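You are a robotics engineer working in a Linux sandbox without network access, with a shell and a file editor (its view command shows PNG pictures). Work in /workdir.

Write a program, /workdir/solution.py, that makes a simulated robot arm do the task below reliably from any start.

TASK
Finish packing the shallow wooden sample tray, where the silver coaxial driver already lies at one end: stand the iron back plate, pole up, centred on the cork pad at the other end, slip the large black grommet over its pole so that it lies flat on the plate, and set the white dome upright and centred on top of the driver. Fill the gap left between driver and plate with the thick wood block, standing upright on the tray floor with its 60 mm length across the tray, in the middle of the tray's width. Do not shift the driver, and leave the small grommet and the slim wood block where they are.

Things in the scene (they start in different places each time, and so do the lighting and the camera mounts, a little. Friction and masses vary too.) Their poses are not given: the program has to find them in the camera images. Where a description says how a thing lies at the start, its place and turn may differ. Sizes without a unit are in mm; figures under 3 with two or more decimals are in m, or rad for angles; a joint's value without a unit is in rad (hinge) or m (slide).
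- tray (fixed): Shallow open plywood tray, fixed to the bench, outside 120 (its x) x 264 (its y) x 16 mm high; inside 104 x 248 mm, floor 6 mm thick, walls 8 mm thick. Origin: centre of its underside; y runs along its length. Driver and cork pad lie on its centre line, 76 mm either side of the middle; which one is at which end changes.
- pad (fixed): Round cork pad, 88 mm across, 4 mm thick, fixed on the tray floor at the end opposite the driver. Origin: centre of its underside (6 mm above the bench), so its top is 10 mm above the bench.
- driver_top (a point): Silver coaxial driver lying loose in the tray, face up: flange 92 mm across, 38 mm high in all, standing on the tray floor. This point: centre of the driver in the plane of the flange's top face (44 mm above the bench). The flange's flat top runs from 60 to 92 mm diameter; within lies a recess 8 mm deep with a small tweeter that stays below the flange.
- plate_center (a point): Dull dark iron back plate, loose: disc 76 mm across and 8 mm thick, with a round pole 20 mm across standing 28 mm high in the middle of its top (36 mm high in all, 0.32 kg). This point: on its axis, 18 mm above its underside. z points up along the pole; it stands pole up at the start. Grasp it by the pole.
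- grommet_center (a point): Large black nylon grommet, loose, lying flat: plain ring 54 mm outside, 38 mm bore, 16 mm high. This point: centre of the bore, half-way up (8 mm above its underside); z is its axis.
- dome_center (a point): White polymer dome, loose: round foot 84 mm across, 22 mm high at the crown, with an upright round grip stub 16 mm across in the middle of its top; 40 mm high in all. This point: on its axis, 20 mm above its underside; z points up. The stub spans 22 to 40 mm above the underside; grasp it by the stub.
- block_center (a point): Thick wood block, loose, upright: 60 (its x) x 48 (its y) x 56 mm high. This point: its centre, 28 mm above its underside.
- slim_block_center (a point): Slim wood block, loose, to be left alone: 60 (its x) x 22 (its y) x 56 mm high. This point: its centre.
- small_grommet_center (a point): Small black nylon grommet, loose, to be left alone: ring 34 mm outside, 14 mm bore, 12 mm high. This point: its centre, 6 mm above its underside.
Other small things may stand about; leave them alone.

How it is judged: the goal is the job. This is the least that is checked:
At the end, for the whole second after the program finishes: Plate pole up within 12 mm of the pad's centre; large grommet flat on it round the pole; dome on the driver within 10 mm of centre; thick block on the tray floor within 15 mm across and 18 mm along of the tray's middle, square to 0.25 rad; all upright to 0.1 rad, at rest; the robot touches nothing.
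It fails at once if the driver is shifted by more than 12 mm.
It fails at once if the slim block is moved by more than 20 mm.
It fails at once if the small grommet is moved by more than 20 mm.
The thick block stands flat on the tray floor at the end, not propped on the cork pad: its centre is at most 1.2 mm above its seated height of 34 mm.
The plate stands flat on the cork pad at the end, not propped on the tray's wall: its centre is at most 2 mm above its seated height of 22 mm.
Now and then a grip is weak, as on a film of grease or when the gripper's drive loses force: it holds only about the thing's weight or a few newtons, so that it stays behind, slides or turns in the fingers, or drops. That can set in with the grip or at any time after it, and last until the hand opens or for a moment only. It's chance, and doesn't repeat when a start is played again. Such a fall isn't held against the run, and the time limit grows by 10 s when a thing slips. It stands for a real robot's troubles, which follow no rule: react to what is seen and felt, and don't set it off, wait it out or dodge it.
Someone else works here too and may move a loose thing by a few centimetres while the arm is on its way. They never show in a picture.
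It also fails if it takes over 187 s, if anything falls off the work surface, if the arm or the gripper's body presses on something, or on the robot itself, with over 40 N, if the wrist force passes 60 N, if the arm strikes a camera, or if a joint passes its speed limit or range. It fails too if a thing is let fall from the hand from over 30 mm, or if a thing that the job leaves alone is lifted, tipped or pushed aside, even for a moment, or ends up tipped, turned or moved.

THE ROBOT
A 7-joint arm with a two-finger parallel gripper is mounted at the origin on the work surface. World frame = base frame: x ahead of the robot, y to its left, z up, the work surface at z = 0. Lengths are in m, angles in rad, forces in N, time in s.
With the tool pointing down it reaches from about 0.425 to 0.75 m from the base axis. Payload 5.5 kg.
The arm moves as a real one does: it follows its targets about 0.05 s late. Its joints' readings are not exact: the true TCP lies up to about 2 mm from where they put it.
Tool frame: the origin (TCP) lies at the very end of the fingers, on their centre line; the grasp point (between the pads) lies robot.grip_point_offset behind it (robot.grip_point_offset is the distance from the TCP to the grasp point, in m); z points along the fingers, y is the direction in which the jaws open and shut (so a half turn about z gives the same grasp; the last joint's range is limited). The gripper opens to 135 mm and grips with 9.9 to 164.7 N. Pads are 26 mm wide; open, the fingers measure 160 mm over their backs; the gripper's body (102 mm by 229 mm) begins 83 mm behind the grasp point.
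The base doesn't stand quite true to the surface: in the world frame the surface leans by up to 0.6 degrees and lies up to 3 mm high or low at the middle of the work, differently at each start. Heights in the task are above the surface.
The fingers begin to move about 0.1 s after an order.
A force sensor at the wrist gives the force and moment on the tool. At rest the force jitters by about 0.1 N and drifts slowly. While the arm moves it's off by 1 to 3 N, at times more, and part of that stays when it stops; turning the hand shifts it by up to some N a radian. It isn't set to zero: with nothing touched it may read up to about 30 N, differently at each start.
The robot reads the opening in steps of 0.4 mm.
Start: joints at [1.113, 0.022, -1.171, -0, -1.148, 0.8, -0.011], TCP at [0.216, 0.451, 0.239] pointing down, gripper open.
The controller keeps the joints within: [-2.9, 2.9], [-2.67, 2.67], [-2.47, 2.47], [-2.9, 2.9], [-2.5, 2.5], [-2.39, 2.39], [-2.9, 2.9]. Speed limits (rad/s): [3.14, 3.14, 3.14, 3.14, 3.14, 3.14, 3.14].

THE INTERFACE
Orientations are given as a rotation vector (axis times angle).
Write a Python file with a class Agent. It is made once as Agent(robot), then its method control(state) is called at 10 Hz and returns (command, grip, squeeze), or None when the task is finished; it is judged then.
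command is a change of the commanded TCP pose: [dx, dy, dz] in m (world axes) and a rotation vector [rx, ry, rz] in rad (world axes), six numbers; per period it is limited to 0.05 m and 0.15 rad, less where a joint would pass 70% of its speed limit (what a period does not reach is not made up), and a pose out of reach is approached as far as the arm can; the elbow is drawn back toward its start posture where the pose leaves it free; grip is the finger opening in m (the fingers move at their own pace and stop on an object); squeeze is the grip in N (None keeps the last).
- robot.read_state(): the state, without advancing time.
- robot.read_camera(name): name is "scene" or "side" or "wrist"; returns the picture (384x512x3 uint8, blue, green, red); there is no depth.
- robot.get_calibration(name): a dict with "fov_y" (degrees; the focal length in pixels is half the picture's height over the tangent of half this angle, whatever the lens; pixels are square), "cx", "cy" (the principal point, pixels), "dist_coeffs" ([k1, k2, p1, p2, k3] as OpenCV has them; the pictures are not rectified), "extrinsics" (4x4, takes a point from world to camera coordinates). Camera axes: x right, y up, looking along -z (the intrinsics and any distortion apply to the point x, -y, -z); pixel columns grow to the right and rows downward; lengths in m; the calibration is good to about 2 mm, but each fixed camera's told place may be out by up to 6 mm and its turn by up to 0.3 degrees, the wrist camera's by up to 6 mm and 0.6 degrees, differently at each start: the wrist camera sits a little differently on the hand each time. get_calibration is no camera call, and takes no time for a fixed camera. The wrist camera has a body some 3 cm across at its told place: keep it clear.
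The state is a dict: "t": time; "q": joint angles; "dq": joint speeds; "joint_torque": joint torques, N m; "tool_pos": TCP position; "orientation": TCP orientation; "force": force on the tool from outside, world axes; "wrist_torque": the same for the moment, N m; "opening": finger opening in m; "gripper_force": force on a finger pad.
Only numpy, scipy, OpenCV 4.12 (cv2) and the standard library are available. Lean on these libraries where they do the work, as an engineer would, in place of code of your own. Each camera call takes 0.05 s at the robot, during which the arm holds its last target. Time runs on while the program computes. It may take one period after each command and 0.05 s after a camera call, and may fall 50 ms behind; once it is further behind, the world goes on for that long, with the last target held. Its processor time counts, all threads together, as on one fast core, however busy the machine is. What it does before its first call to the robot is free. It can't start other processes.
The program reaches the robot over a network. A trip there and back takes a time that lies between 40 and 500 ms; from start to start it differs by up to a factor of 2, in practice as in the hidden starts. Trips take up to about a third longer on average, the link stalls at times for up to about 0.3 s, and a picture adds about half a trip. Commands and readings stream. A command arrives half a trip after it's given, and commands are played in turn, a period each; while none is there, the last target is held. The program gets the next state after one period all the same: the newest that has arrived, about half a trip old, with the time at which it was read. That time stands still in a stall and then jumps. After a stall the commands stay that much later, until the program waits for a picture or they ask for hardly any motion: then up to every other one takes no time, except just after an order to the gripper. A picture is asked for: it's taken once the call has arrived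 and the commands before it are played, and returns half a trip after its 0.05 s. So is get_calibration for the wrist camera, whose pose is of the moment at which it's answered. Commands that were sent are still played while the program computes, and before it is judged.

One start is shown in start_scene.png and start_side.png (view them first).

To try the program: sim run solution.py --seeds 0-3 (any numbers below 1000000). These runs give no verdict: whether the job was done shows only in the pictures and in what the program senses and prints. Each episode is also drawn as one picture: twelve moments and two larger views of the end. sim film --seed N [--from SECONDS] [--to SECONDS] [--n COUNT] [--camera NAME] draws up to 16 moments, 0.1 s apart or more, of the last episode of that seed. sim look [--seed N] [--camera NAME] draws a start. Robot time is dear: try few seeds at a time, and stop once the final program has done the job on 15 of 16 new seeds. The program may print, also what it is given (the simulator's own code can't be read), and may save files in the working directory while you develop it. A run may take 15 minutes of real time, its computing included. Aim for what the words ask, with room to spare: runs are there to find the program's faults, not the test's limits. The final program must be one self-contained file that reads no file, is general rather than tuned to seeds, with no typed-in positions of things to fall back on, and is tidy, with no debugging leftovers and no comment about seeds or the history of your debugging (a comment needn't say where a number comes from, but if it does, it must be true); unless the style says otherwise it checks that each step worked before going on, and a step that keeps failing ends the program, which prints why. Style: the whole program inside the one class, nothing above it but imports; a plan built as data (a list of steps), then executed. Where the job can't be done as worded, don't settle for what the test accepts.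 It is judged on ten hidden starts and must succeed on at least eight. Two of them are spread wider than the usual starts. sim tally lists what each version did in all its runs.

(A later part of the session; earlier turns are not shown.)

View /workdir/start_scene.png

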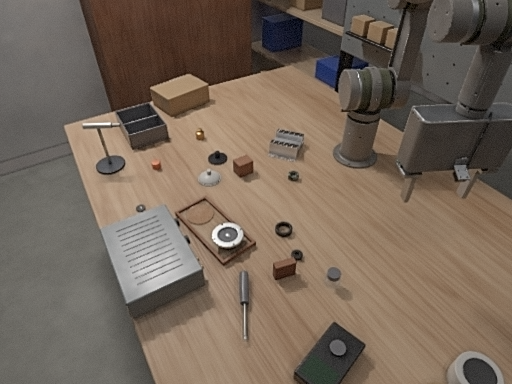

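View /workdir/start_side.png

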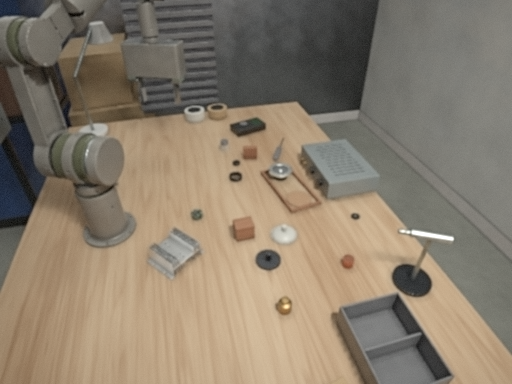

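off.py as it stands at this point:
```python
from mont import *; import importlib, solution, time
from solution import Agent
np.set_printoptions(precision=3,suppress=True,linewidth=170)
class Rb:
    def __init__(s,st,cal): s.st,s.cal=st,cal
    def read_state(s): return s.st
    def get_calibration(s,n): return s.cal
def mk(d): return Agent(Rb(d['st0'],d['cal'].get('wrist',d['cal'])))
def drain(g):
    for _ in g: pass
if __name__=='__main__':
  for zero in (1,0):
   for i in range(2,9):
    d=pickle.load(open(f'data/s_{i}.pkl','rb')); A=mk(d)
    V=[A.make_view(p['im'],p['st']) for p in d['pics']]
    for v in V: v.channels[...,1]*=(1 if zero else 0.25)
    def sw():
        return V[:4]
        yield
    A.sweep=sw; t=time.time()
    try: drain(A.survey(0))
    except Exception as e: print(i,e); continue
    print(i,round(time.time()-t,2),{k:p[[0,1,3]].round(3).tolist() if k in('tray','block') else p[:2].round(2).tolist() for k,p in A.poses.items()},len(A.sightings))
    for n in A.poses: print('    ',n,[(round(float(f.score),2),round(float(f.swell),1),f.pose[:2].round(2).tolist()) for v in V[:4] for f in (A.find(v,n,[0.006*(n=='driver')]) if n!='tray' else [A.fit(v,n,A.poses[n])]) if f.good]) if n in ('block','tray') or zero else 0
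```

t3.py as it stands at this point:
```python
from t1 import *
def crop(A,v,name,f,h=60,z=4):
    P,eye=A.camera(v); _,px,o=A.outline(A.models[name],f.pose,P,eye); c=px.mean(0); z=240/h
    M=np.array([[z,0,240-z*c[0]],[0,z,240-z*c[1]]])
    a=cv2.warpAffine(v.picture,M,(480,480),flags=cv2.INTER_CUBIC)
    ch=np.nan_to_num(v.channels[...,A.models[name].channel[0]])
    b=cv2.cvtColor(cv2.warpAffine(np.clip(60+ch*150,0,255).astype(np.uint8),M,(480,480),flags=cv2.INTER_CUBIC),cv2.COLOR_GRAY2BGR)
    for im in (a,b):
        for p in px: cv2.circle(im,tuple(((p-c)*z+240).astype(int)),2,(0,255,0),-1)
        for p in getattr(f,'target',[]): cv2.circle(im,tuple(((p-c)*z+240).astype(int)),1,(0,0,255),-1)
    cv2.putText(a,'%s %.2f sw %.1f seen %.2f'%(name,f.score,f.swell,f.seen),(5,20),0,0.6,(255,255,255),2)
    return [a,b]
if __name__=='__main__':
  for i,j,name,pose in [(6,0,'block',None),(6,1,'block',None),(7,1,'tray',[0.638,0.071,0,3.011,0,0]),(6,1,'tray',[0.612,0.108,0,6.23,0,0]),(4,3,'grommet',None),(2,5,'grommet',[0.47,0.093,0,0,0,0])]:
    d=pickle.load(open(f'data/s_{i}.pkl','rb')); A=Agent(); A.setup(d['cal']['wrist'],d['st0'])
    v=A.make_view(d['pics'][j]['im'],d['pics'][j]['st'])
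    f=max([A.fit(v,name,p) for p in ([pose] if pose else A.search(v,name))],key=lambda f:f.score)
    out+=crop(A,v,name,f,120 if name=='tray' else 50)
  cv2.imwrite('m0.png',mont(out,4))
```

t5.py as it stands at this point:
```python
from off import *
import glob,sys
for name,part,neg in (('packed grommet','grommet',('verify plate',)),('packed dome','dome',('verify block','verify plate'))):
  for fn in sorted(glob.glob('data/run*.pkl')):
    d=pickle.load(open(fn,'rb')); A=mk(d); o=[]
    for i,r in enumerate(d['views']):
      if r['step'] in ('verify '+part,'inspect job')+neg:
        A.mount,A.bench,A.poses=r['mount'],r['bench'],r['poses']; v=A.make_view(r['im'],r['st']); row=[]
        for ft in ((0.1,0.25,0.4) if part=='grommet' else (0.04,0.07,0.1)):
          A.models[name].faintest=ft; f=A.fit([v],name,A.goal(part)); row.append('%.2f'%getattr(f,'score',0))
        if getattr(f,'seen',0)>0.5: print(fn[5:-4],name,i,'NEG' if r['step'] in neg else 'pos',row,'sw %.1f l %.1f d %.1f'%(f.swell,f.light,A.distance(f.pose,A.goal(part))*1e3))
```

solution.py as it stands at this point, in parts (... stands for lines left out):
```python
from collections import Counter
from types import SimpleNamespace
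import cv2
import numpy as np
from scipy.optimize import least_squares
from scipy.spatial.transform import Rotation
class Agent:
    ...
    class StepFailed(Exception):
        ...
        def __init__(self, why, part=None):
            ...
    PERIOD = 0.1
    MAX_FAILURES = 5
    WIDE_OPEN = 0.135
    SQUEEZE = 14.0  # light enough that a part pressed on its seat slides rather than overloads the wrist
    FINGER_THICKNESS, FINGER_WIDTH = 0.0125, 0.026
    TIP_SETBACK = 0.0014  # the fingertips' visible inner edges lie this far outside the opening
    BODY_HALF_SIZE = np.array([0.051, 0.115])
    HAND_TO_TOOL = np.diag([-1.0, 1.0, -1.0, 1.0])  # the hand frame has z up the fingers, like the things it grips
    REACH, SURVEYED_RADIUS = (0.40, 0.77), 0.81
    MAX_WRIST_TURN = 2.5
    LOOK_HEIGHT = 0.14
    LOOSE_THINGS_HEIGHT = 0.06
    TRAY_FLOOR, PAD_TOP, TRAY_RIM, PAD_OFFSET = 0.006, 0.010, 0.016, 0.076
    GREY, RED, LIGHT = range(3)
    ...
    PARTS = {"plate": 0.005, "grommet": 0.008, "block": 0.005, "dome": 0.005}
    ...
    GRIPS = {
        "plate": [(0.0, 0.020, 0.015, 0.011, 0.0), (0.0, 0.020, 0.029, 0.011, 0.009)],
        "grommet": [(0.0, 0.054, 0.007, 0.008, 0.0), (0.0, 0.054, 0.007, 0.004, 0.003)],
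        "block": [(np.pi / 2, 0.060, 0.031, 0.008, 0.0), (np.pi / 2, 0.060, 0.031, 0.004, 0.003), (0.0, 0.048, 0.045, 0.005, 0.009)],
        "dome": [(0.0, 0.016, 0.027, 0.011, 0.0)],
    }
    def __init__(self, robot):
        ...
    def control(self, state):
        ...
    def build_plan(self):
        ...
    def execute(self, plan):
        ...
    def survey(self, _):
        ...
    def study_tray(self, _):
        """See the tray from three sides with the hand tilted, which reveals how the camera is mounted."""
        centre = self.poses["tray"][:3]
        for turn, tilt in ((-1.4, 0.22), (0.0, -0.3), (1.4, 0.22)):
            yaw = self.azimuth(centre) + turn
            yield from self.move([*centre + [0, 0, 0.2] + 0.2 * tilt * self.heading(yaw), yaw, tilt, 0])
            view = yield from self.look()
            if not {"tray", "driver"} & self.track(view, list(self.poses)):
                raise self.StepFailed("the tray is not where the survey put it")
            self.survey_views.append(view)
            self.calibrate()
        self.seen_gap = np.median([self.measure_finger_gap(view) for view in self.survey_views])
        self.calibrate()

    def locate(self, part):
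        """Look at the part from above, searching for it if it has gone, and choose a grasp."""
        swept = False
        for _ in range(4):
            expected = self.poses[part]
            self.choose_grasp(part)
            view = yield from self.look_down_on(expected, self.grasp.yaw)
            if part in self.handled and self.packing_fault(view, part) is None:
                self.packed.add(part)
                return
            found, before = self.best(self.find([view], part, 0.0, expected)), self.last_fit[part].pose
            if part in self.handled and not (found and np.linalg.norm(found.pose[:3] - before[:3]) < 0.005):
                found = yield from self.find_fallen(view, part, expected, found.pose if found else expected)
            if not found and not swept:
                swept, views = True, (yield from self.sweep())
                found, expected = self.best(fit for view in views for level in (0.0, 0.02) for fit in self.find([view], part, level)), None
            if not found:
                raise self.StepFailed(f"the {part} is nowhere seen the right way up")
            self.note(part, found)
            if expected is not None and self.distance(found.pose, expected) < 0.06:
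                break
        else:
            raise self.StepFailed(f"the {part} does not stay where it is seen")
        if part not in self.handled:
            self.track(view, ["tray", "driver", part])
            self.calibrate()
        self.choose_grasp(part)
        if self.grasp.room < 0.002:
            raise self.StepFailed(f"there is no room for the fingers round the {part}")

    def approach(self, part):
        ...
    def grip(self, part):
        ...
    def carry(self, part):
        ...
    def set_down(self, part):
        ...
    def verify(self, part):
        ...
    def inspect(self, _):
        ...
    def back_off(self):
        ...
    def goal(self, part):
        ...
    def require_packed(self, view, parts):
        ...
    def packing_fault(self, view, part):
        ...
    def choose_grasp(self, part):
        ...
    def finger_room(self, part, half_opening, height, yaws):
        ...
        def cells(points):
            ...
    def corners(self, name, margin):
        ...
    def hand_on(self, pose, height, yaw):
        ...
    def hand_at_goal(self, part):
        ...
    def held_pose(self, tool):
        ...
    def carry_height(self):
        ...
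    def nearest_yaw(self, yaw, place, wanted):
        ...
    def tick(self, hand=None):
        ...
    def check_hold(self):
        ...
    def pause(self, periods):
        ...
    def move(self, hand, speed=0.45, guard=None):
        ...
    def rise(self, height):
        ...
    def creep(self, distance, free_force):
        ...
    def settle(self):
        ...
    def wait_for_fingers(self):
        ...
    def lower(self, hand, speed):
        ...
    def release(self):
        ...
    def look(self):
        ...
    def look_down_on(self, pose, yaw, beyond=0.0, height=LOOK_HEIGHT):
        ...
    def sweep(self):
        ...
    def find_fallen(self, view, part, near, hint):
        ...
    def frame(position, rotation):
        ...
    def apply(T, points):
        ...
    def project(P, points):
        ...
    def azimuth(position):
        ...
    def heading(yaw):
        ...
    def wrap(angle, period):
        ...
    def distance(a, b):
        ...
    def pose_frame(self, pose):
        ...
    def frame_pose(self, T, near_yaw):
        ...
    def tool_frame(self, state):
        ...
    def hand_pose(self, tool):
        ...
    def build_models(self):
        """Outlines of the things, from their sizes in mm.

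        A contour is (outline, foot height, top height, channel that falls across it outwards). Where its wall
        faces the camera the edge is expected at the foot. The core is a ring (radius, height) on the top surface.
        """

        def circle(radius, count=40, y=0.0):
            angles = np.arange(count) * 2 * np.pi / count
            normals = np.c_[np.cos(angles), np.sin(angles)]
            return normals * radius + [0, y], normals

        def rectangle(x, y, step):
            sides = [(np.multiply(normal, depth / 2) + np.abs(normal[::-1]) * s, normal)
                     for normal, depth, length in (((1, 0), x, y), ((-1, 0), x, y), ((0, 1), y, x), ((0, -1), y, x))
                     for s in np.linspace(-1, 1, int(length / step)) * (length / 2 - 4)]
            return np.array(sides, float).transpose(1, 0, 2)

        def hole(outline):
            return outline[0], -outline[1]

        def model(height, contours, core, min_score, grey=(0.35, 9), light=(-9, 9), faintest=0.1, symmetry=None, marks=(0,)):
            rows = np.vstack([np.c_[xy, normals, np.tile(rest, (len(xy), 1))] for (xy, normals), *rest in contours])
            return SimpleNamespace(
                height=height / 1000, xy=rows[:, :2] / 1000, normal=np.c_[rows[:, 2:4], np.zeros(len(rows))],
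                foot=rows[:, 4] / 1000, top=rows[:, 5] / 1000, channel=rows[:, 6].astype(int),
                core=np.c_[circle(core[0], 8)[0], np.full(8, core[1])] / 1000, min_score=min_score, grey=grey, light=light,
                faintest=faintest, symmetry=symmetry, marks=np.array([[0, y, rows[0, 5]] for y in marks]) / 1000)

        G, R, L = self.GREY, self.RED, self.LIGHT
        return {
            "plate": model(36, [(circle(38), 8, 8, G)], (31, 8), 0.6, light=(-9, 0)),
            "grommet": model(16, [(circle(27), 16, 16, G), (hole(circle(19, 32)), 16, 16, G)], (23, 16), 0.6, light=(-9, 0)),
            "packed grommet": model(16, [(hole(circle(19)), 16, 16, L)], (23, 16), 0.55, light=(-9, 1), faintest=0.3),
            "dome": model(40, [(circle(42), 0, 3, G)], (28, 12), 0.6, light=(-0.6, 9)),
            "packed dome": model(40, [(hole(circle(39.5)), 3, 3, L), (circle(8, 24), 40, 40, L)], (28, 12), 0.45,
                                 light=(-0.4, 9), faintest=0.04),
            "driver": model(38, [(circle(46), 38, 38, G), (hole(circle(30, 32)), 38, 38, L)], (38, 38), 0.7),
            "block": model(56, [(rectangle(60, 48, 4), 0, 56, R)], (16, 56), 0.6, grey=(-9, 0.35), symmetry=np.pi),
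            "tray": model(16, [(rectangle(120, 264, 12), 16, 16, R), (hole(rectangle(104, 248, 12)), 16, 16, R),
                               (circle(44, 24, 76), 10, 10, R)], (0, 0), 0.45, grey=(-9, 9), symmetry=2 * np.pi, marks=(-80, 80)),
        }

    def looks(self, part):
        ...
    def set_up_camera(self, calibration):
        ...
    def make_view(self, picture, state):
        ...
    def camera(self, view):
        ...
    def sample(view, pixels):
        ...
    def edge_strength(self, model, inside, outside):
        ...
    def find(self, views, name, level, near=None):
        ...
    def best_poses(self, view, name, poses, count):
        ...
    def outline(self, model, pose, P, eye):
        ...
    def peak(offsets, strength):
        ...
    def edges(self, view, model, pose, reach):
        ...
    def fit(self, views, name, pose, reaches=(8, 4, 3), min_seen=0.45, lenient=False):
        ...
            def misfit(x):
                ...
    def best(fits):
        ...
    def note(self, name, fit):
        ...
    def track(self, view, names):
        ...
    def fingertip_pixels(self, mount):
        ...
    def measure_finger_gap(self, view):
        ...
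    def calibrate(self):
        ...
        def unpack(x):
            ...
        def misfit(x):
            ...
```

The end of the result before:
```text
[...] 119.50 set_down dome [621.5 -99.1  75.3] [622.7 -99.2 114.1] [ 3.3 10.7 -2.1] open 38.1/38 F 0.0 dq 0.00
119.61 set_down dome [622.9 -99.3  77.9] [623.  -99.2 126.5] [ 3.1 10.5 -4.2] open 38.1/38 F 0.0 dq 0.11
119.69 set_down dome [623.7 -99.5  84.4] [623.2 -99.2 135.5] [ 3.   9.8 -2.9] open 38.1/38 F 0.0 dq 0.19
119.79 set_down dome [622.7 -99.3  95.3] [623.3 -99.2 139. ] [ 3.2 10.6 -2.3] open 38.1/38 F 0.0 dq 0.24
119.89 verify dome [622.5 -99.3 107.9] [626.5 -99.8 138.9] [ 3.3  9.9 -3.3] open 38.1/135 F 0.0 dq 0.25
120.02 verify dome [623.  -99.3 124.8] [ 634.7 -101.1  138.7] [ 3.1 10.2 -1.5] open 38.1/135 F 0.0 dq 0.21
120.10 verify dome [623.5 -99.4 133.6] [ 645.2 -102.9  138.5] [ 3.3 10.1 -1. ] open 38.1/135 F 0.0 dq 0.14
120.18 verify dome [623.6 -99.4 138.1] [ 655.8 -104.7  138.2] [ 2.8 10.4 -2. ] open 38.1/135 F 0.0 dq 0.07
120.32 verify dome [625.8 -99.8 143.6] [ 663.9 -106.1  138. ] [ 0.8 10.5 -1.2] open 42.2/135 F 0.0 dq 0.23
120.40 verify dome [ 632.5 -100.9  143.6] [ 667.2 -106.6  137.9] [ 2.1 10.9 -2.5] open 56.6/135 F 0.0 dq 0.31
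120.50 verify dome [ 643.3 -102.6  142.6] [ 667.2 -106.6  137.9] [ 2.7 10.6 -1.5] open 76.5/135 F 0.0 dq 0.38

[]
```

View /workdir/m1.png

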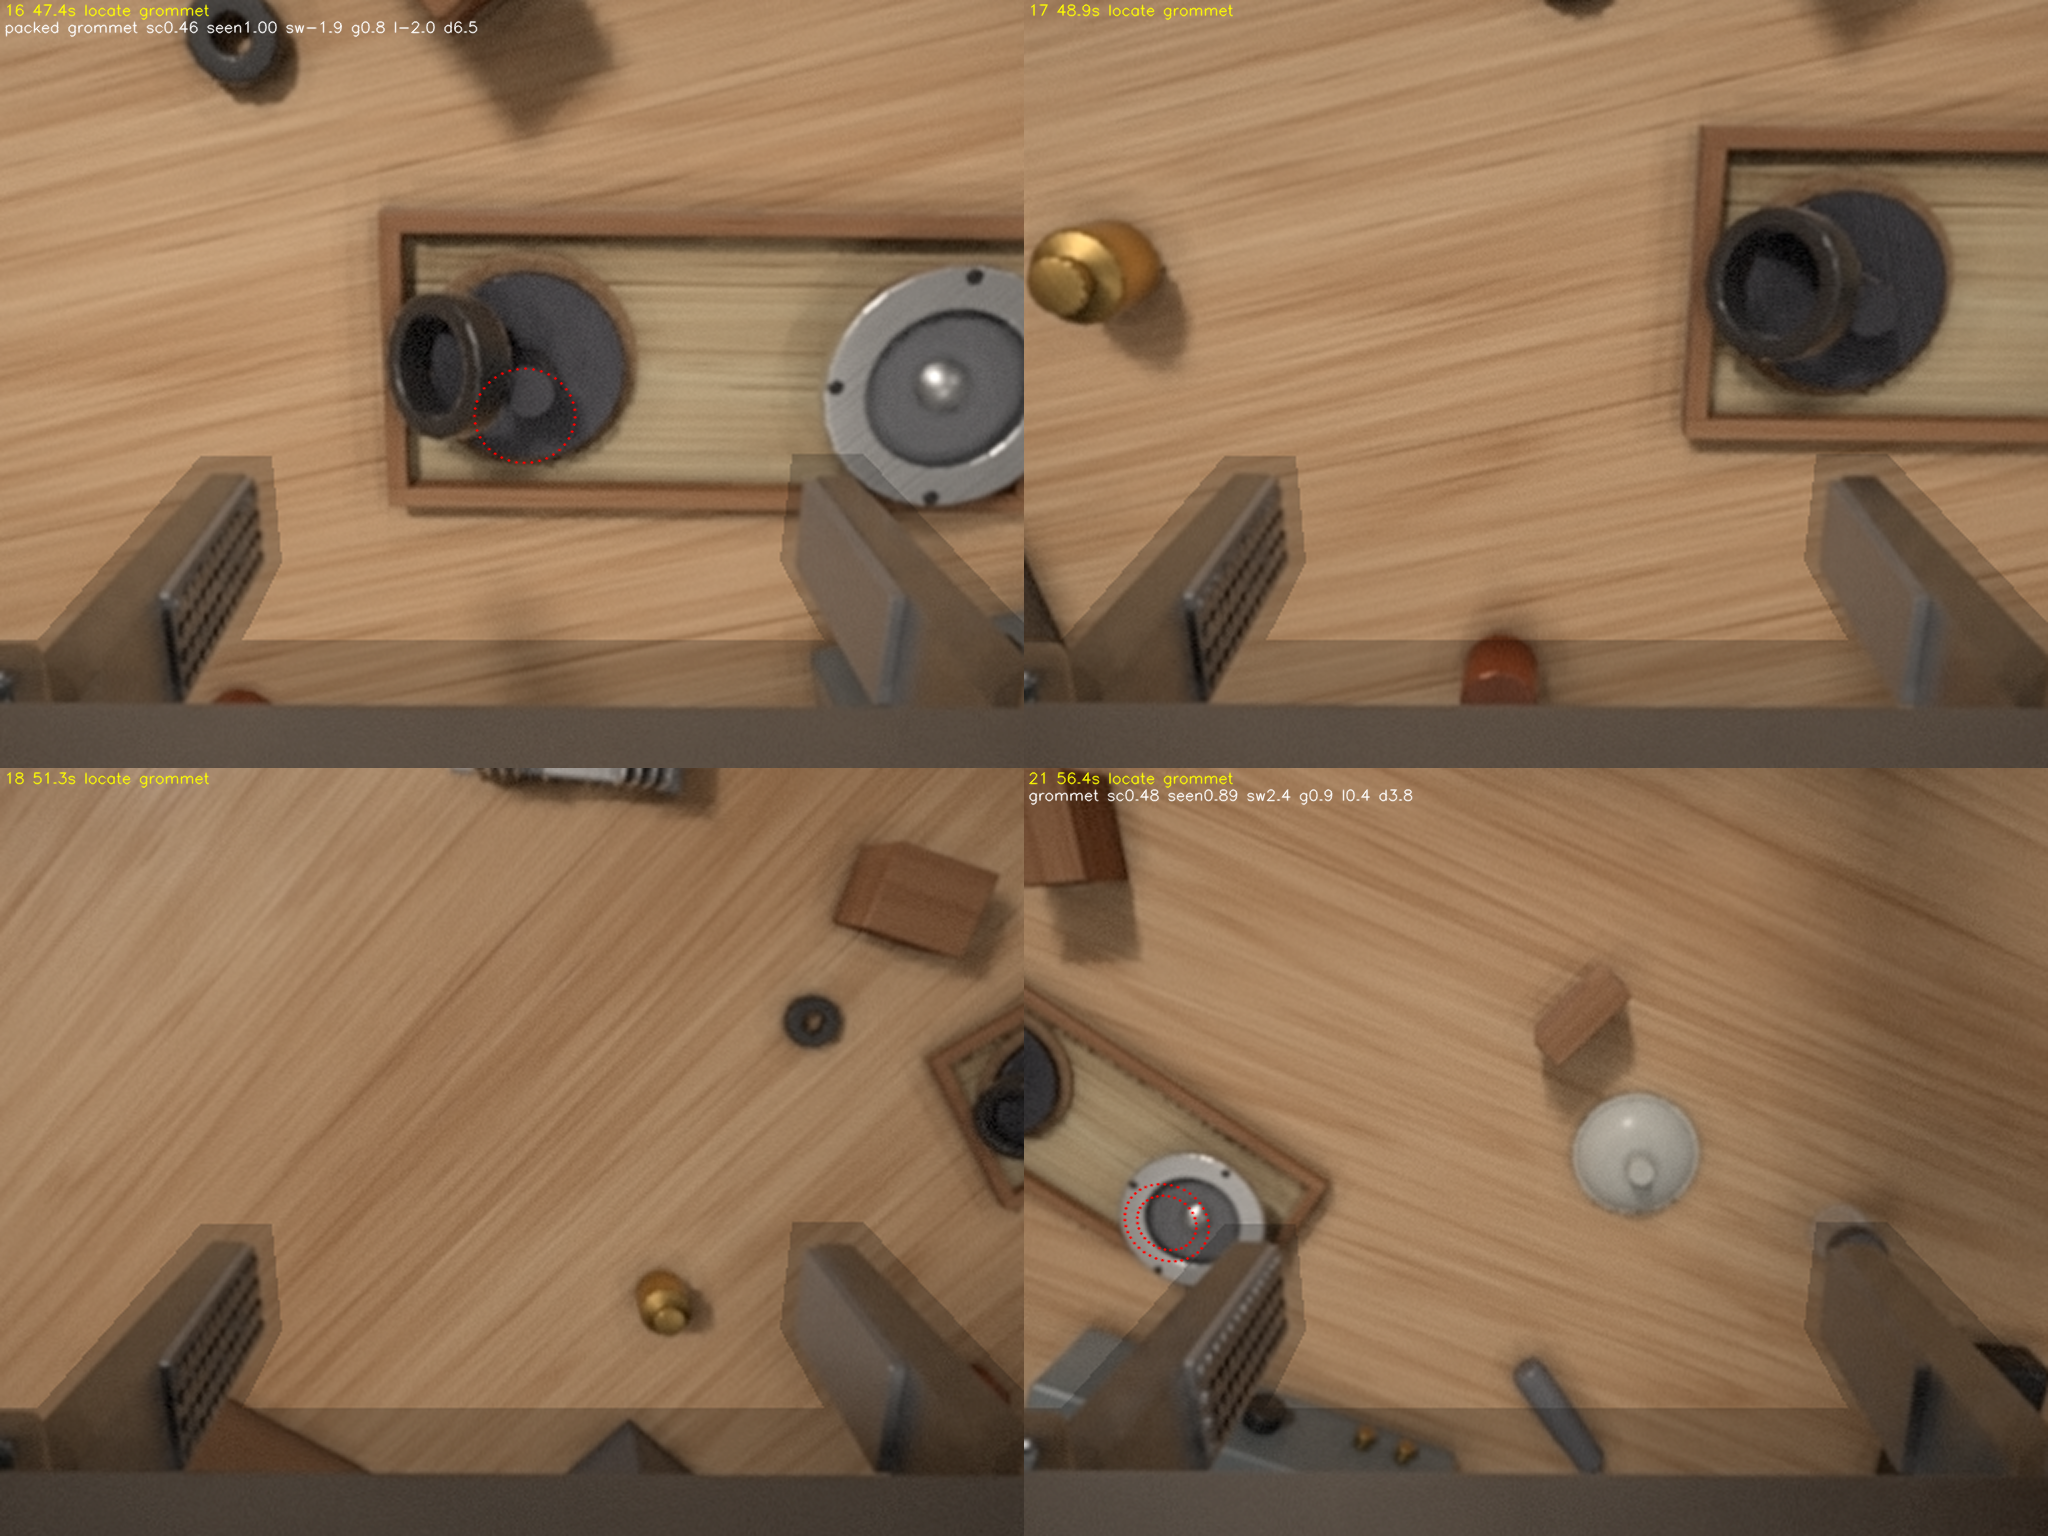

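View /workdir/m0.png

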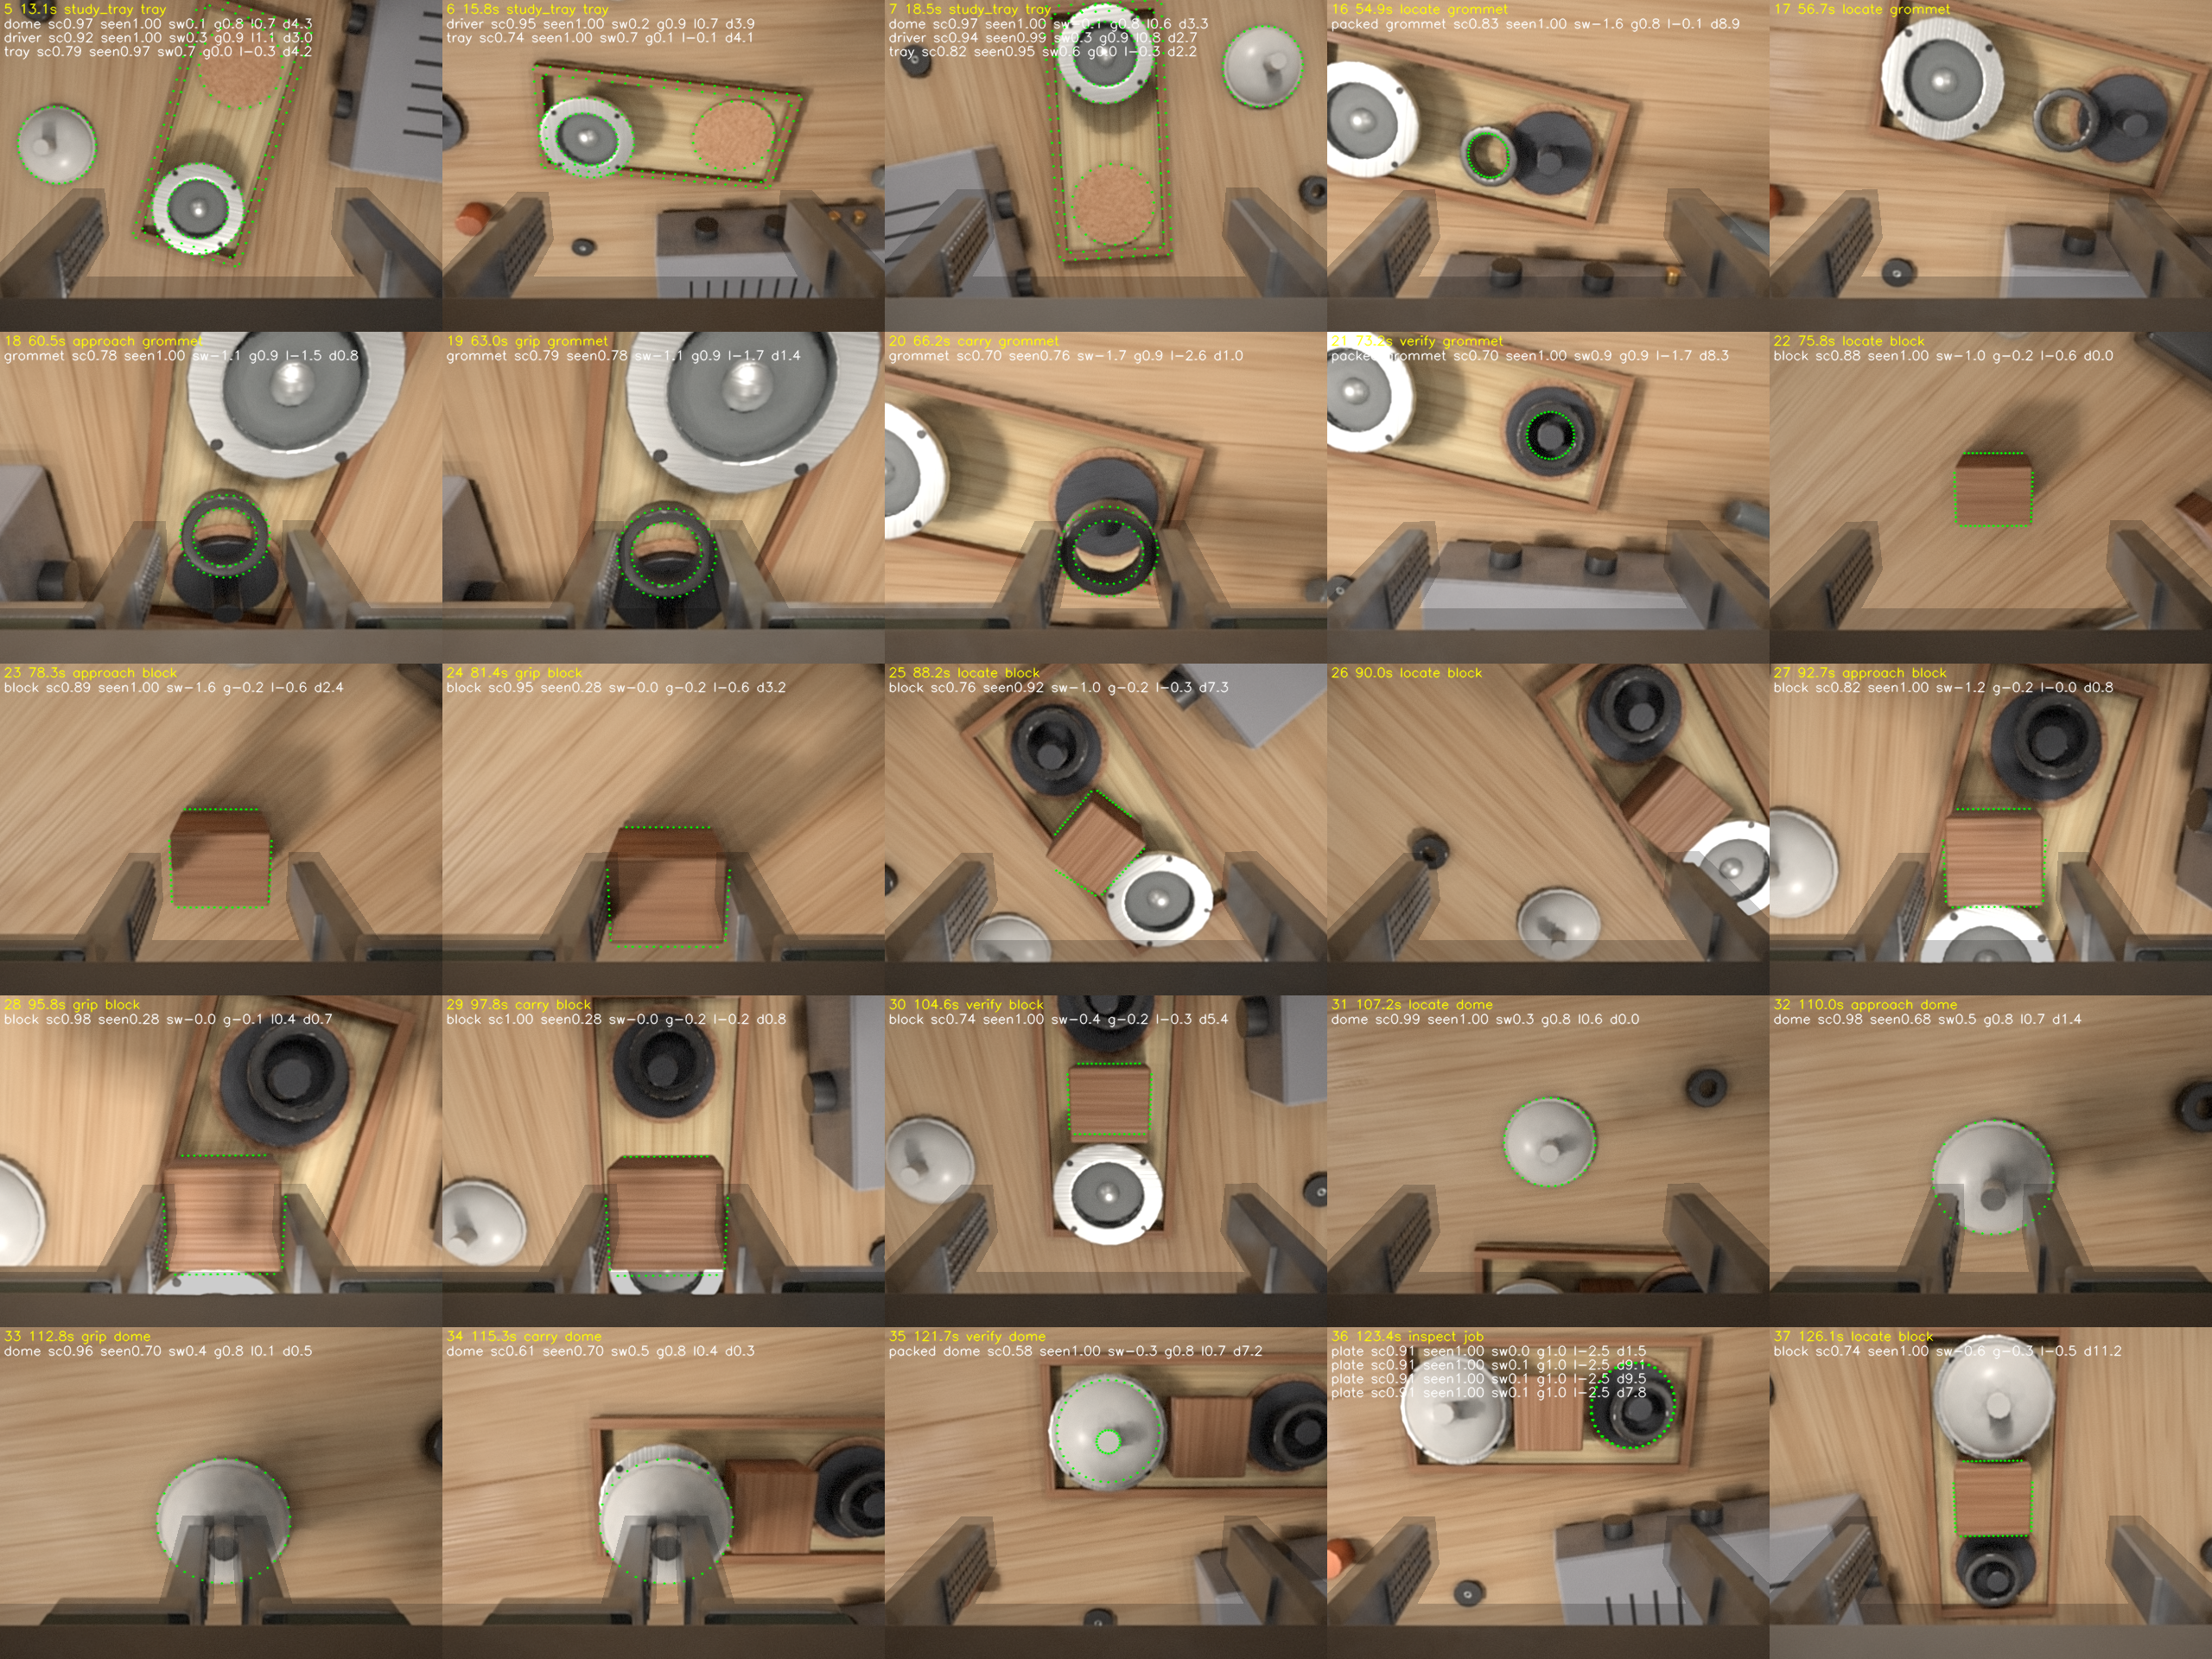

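```bash
cd /workdir; cat > t9.py <<'E'
from off import *
import glob,sys
from scipy.spatial.transform import Rotation as R
np.set_printoptions(precision=1)
SEAT=dict(plate=.010,grommet=.018,block=.006,dome=.044)
def touches(d):
    out=[]; L=d['log']
    for part in SEAT:
        g=[v for v in d['views'] if v['step']=='grip '+part]
        S=[l[0] for l in L if l[1]=='set_down '+part]
        if not g or not S: continue
        g=[v for v in g if v['st']['t']<S[0]['t']][-1]
        if abs(g['poses'][part][2])>1e-6: continue
        F=np.array([s['force'][2] for s in S]); k=np.nonzero(F-np.median(F[:15])>3.5)[0]; k=k[k>15]
        if len(k) and S[k[0]]['t']-S[0]['t']<9: out.append((part,g['st'],S[k[0]]))
    return out
def replay(d,Ag=Agent,skip=()):
    A=Ag(Rb(d['st0'],d['cal'])); it=iter(enumerate(d['views']))
    def look():
        i,v=next(it); w=A.make_view(v['im'],v['st']); w.i=i; return w; yield
    def mv(*a,**k): return; yield
    tr=A.track
    A.track=lambda v,n: {'tray'} if getattr(v,'i',0) in skip else tr(v,n)
    A.look=look; A.move=mv; drain(A.survey(0)); drain(A.study_tray(0))
    for part in SEAT:
        V=[v for v in d['views'] if v['step']=='locate '+part]
        if not V: continue
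        v=A.make_view(V[0]['im'],V[0]['st']); f=A.best(A.find([v],part,0,A.poses[part]))
        if f: A.note(part,f); A.track(v,['tray','driver',part]); A.calibrate()
    return A
def ev(Ag=Agent,skip=(),verbose=1):
  E=[]
  for fn in sorted(glob.glob('data/run*.pkl')):
    d=pickle.load(open(fn,'rb')); A=replay(d,Ag,skip)
    e=np.linalg.inv(A.told_mount)@A.mount; z=lambda s:A.hand_pose(A.tool_frame(s))[2]
    t=[(z(b)-z(a)-SEAT[p])*1e3 for p,a,b in touches(d)]; E+=t
    if verbose: print(fn[5:-4],e[:3,3]*1e3,R.from_matrix(e[:3,:3]).as_rotvec()*1e3,'lean',R.from_matrix(A.bench[:3,:3]).as_rotvec()[:2]*1e3,'z %.1f tp %.1f'%(A.apply(A.bench,np.array([.55,0,0]))[2]*1e3,A.apply(A.bench,np.array([.216,.451,0]))[2]*1e3),'touch',np.array(t))
  print('mean %.2f sd %.2f max %.1f'%(np.mean(E),np.std(E),np.abs(E).max()))
if __name__=='__main__':
    ev(); ev(skip=(6,))
E
OMP_NUM_THREADS=1 python3 t9.py
```

```text
run0 [-3.2 -3.1  0.1] [ 0.8  5.1 12.1] lean [6.1 1.8] z 2.9 tp 6.3 touch []
run1 [ 4.3 -1.3  0.2] [ 1.  -0.9  8.2] lean [-4.5  2.1] z 0.3 tp -1.1 touch []
run10 [ 3.4 -1.1 -3.7] [1.8 2.5 8.2] lean [-0.1  4.9] z -0.3 tp 1.3 touch [-0.1 -1.6  0.3]
run11 [-1.2 -3.  -3.8] [ 1.2 -9.1  3.4] lean [4.1 0.9] z -2.6 tp -0.4 touch [2.]
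run12 [-0.8  3.3  3.5] [5.7 3.5 3.4] lean [-1.5 24.8] z 0.6 tp 8.2 touch [0.2 5.2]
run2 [-0.9 -3.  -1.9] [ 0.4 -4.1 -1.4] lean [0.8 1. ] z -2.0 tp -1.3 touch [1.6]
run3 [-1.   1.2  2.1] [3.5 2.8 8.2] lean [3.2 1.4] z -1.4 tp 0.5 touch [1.4]
run4 [ 0.1  2.9 -5.2] [ 2.1 -2.  10.5] lean [-1.3  9.5] z 2.6 tp 5.2 touch [ 0.8 -0.   3.   0.4]
run5 [-2.4  5.  -2.1] [-1.6  0.4  0.2] lean [ 0.4 -3.5] z -0.7 tp -1.7 touch [ 0.1 -0.1  3.3]
run6 [-2.6 -1.2  3.6] [2.3 1.7 7. ] lean [4.7 2.8] z 1.6 tp 4.6 touch [-0.5 -0.5  0.3]
run7 [2.3 1.3 0.7] [ 7.2 -5.6 10.8] lean [2.7 9.1] z 2.0 tp 6.2 touch [ 3.1 -1.4  3.   2.8]
run8 [ 2.3 -1.8  0.2] [-0.7 -4.8 -1.3] lean [-9.8  3.9] z -0.6 tp -3.8 touch [43.   2.   2.1]
run9 [-2.5 -0.7  1.2] [-5.5 -3.8  4.1] lean [ 1.9 24.6] z -2.5 tp 6.6 touch [4.2 2.3]
mean 2.84 sd 8.06 max 43.0
run0 [-3.4 -3.1 -0. ] [ 1.2  5.6 11.7] lean [8.  3.8] z 2.5 tp 7.4 touch []
run1 [ 4.4 -2.2  0.1] [ 0.7 -1.   7.3] lean [-6.1  1. ] z -1.3 tp -3.8 touch []
run10 [ 3.1 -1.3 -3.7] [1.3 3.  8.1] lean [-0.1  2.6] z -0.0 tp 0.8 touch [-0.5 -1.6  0.4]
run11 [-1.9 -3.3 -3.7] [ 0.5 -7.8  3.3] lean [ 3.9 -1.7] z -2.2 tp -1.0 touch [1.7]
run12 [-1.2  2.3  3.6] [3.4 4.  2.6] lean [-3.   7.8] z 2.0 tp 3.2 touch [0.2 2.4]
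run2 [-1.2 -3.1 -1.9] [ 0.3 -3.4 -1.4] lean [0.4 0.7] z -1.8 tp -1.4 touch [1.7]
run3 [-1.2  0.2  2.1] [1.3 3.1 7.8] lean [ 4.2 -4.4] z -0.7 tp -0.3 touch [0.3]
run4 [-0.   2.6 -5.2] [ 1.4 -1.7 10.3] lean [-1.1  4. ] z 3.3 tp 4.1 touch [-0.1 -0.3  2.1 -0.4]
run5 [-2.6  4.8 -2.1] [-2.2  0.7  0.4] lean [ 0.4 -6. ] z -0.2 tp -2.0 touch [-0.3 -0.4  3.3]
run6 [-2.7 -1.2  3.6] [2.4 1.9 7.1] lean [4.2 3.4] z 1.6 tp 4.6 touch [-0.4 -0.4  0.2]
run7 [1.9 0.8 0.7] [ 6.1 -4.8 10.5] lean [3.  0.5] z 3.0 tp 4.5 touch [ 1.5 -1.3  1.   1.5]
run8 [ 1.7 -2.   0.2] [-1.2 -3.8 -1.4] lean [-9.3  2.1] z -0.0 tp -3.6 touch [42.9  1.8  1.8]
run9 [-2.8 -1.9  1.3] [-8.6 -3.3  4.1] lean [1.1 2.3] z -1.0 tp 0.2 touch [-0.2 -0.9]
mean 2.07 sd 8.10 max 42.9
```

```bash
cd /workdir; cat > t10.py <<'E'
from off import *
import glob,sys
from t3 import crop
out=[]
for s,i in eval(sys.argv[1]):
    d=pickle.load(open(f'data/run{s}.pkl','rb')); A=mk(d); r=d['views'][i]; A.mount,A.bench,A.poses=r['mount'],r['bench'],r['poses']
    v=A.make_view(r['im'],r['st']); v.picture=cv2.remap(r['im'],*A.rectify,cv2.INTER_LINEAR); print(A.packing_fault(v,'block'),(A.poses['block']-A.goal('block'))[:4]*1e3)
    out+=crop(A,v,'block',A.last_fit['block'],80)
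cv2.imwrite('m0.png',mont(out,4))
E
python3 t10.py "[(12,30),(12,36),(12,37),(9,37),(7,26),(4,28)]"
```

View /workdir/m0.png

```text
None [ 0.31   3.712  0.    -2.398]
the block is 6 mm from its place [-0.253 -5.867  0.    -4.718]
None [1.251 3.    0.    2.162]
None [ 0.474  2.458  0.    -8.069]
None [ -0.399  -1.433   0.    -21.78 ]
None [ 0.869  1.876  0.    -2.148]
```

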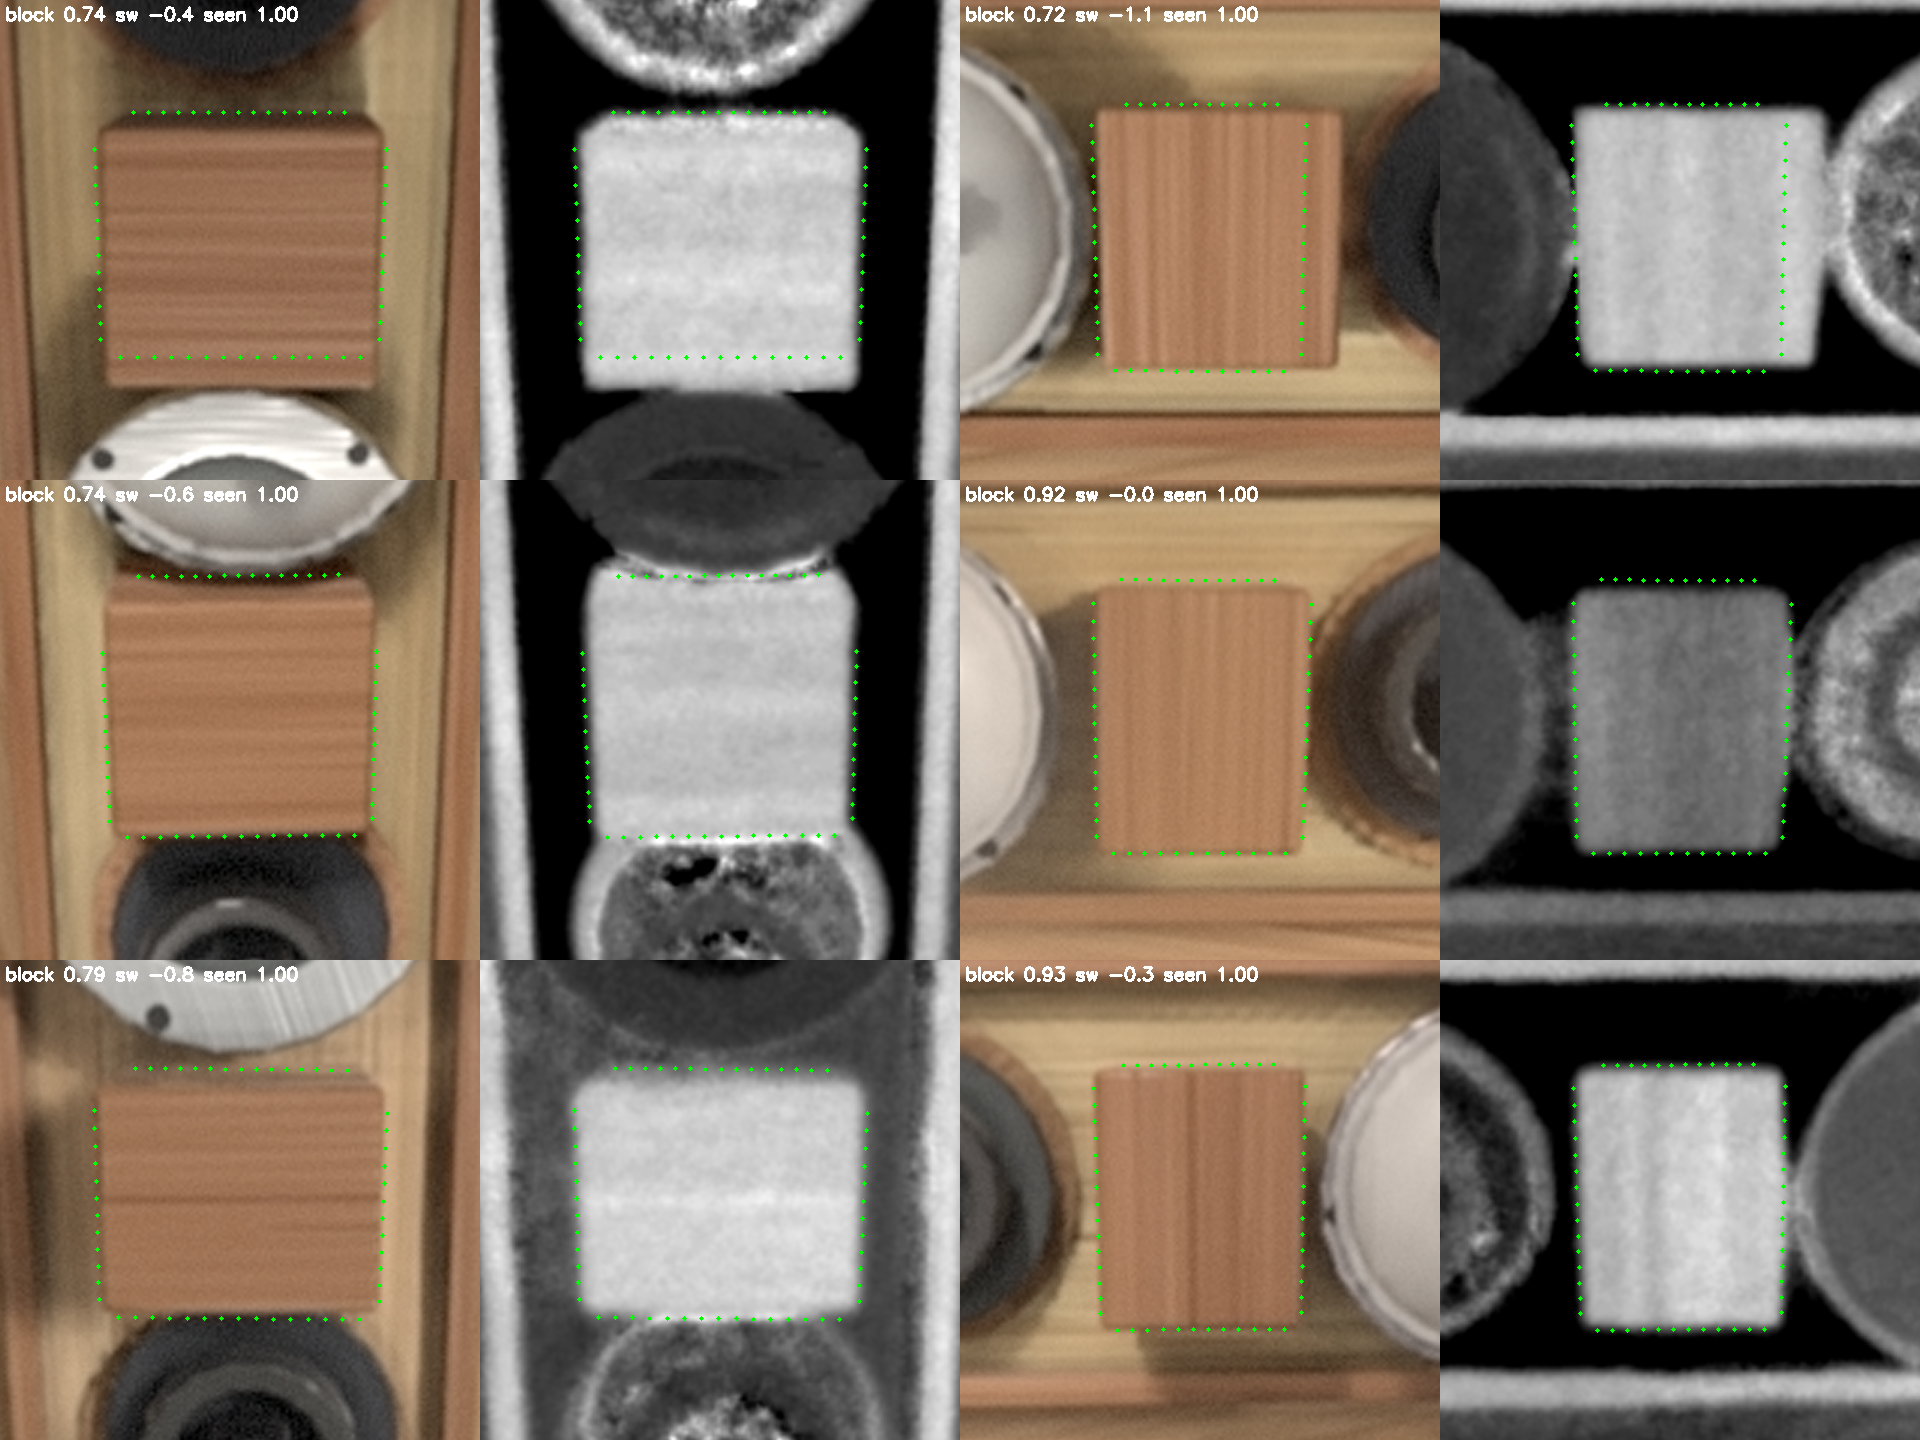

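```bash
cd /workdir; python3 - <<'E'
s=open('solution.py').read()
def rep(a,b):
    global s
    assert s.count(a)==1,(s.count(a),a)
    s=s.replace(a,b)
def between(a,b,new):
    global s
    i=s.index(a); j=s.index(b,i); s=s[:i]+new+s[j:]
between('            "block": model(','            "tray": model(','''            "block": box(60, 48, 56),
            "block on its side": box(60, 56, 48),
            "block on its end": box(48, 56, 60),
''')
rep('''        G, R, L = self.GREY, self.RED, self.LIGHT
''','''        def box(x, y, height):
            return model(height, [(rectangle(x, y, 4), 0, height, R)], (16, height), 0.6, grey=(-9, 0.35), symmetry=np.pi)

        G, R, L = self.GREY, self.RED, self.LIGHT
''')
between('        """See the tray from three','            view = yield','''        """See the tray from both ends, which reveals how the camera is mounted."""
        tray = self.poses["tray"]
        for turn in (-1.4, 1.4):
            yield from self.move([*tray[:2], 0.2, self.azimuth(tray) + turn, 0, 0])
''')
open('solution.py','w').write(s)
E
cat > t11.py <<'E'
from off import *
import glob
for fn in sorted(glob.glob('data/run*.pkl')):
    d=pickle.load(open(fn,'rb')); A=mk(d); o=[]
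    for i,r in enumerate(d['views']):
      if r['step'] in ('verify block','inspect job'):
        A.mount,A.bench,A.poses=r['mount'],r['bench'],r['poses']; v=A.make_view(r['im'],r['st']); row=[]; g=A.goal('block')
        nud=[np.zeros(3), *(0.008 * A.heading(a) for a in np.arange(6) * np.pi / 3)]
        f=A.best(A.fit([v],'block',g+np.r_[n,0,0,0]) for n in nud)
        if not f: continue
        for n in ('block on its side','block on its end'):
          h=A.best(A.fit([v],n,f.pose+[0,0,0,t,0,0]) for t in (0,np.pi/2)); row.append(h and round(float(h.merit),2))
        print(fn[5:-4],i,'%.2f'%f.merit,row)
E
python3 t11.py
```

```text
run1 25 0.90 [0.64, 0.66]
run1 44 0.84 [0.64, 0.91]
run1 51 0.86 [0.66, 0.92]
run10 39 0.92 [0.64, 0.74]
run10 51 0.83 [0.71, 0.78]
run12 30 0.72 [0.85, 0.61]
run12 36 0.67 [0.89, 0.75]
run12 38 0.64 [0.89, 0.7]
run2 27 0.87 [None, None]
run2 33 0.78 [0.71, 0.94]
run2 40 0.78 [0.69, 0.92]
run4 22 0.86 [0.68, 0.73]
run4 28 0.92 [0.75, 0.74]
run5 30 0.87 [0.68, 0.72]
run5 36 0.95 [0.78, 0.76]
run6 22 0.80 [0.64, 0.67]
run6 28 0.81 [0.62, 0.65]
run7 26 0.75 [0.69, 0.64]
run7 32 0.78 [0.73, 0.89]
run7 39 0.87 [0.71, 0.82]
run8 23 0.82 [0.69, 0.65]
run8 29 0.85 [0.7, 0.74]
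run9 26 0.90 [0.7, 0.68]
run9 37 0.92 [0.7, 0.79]
```

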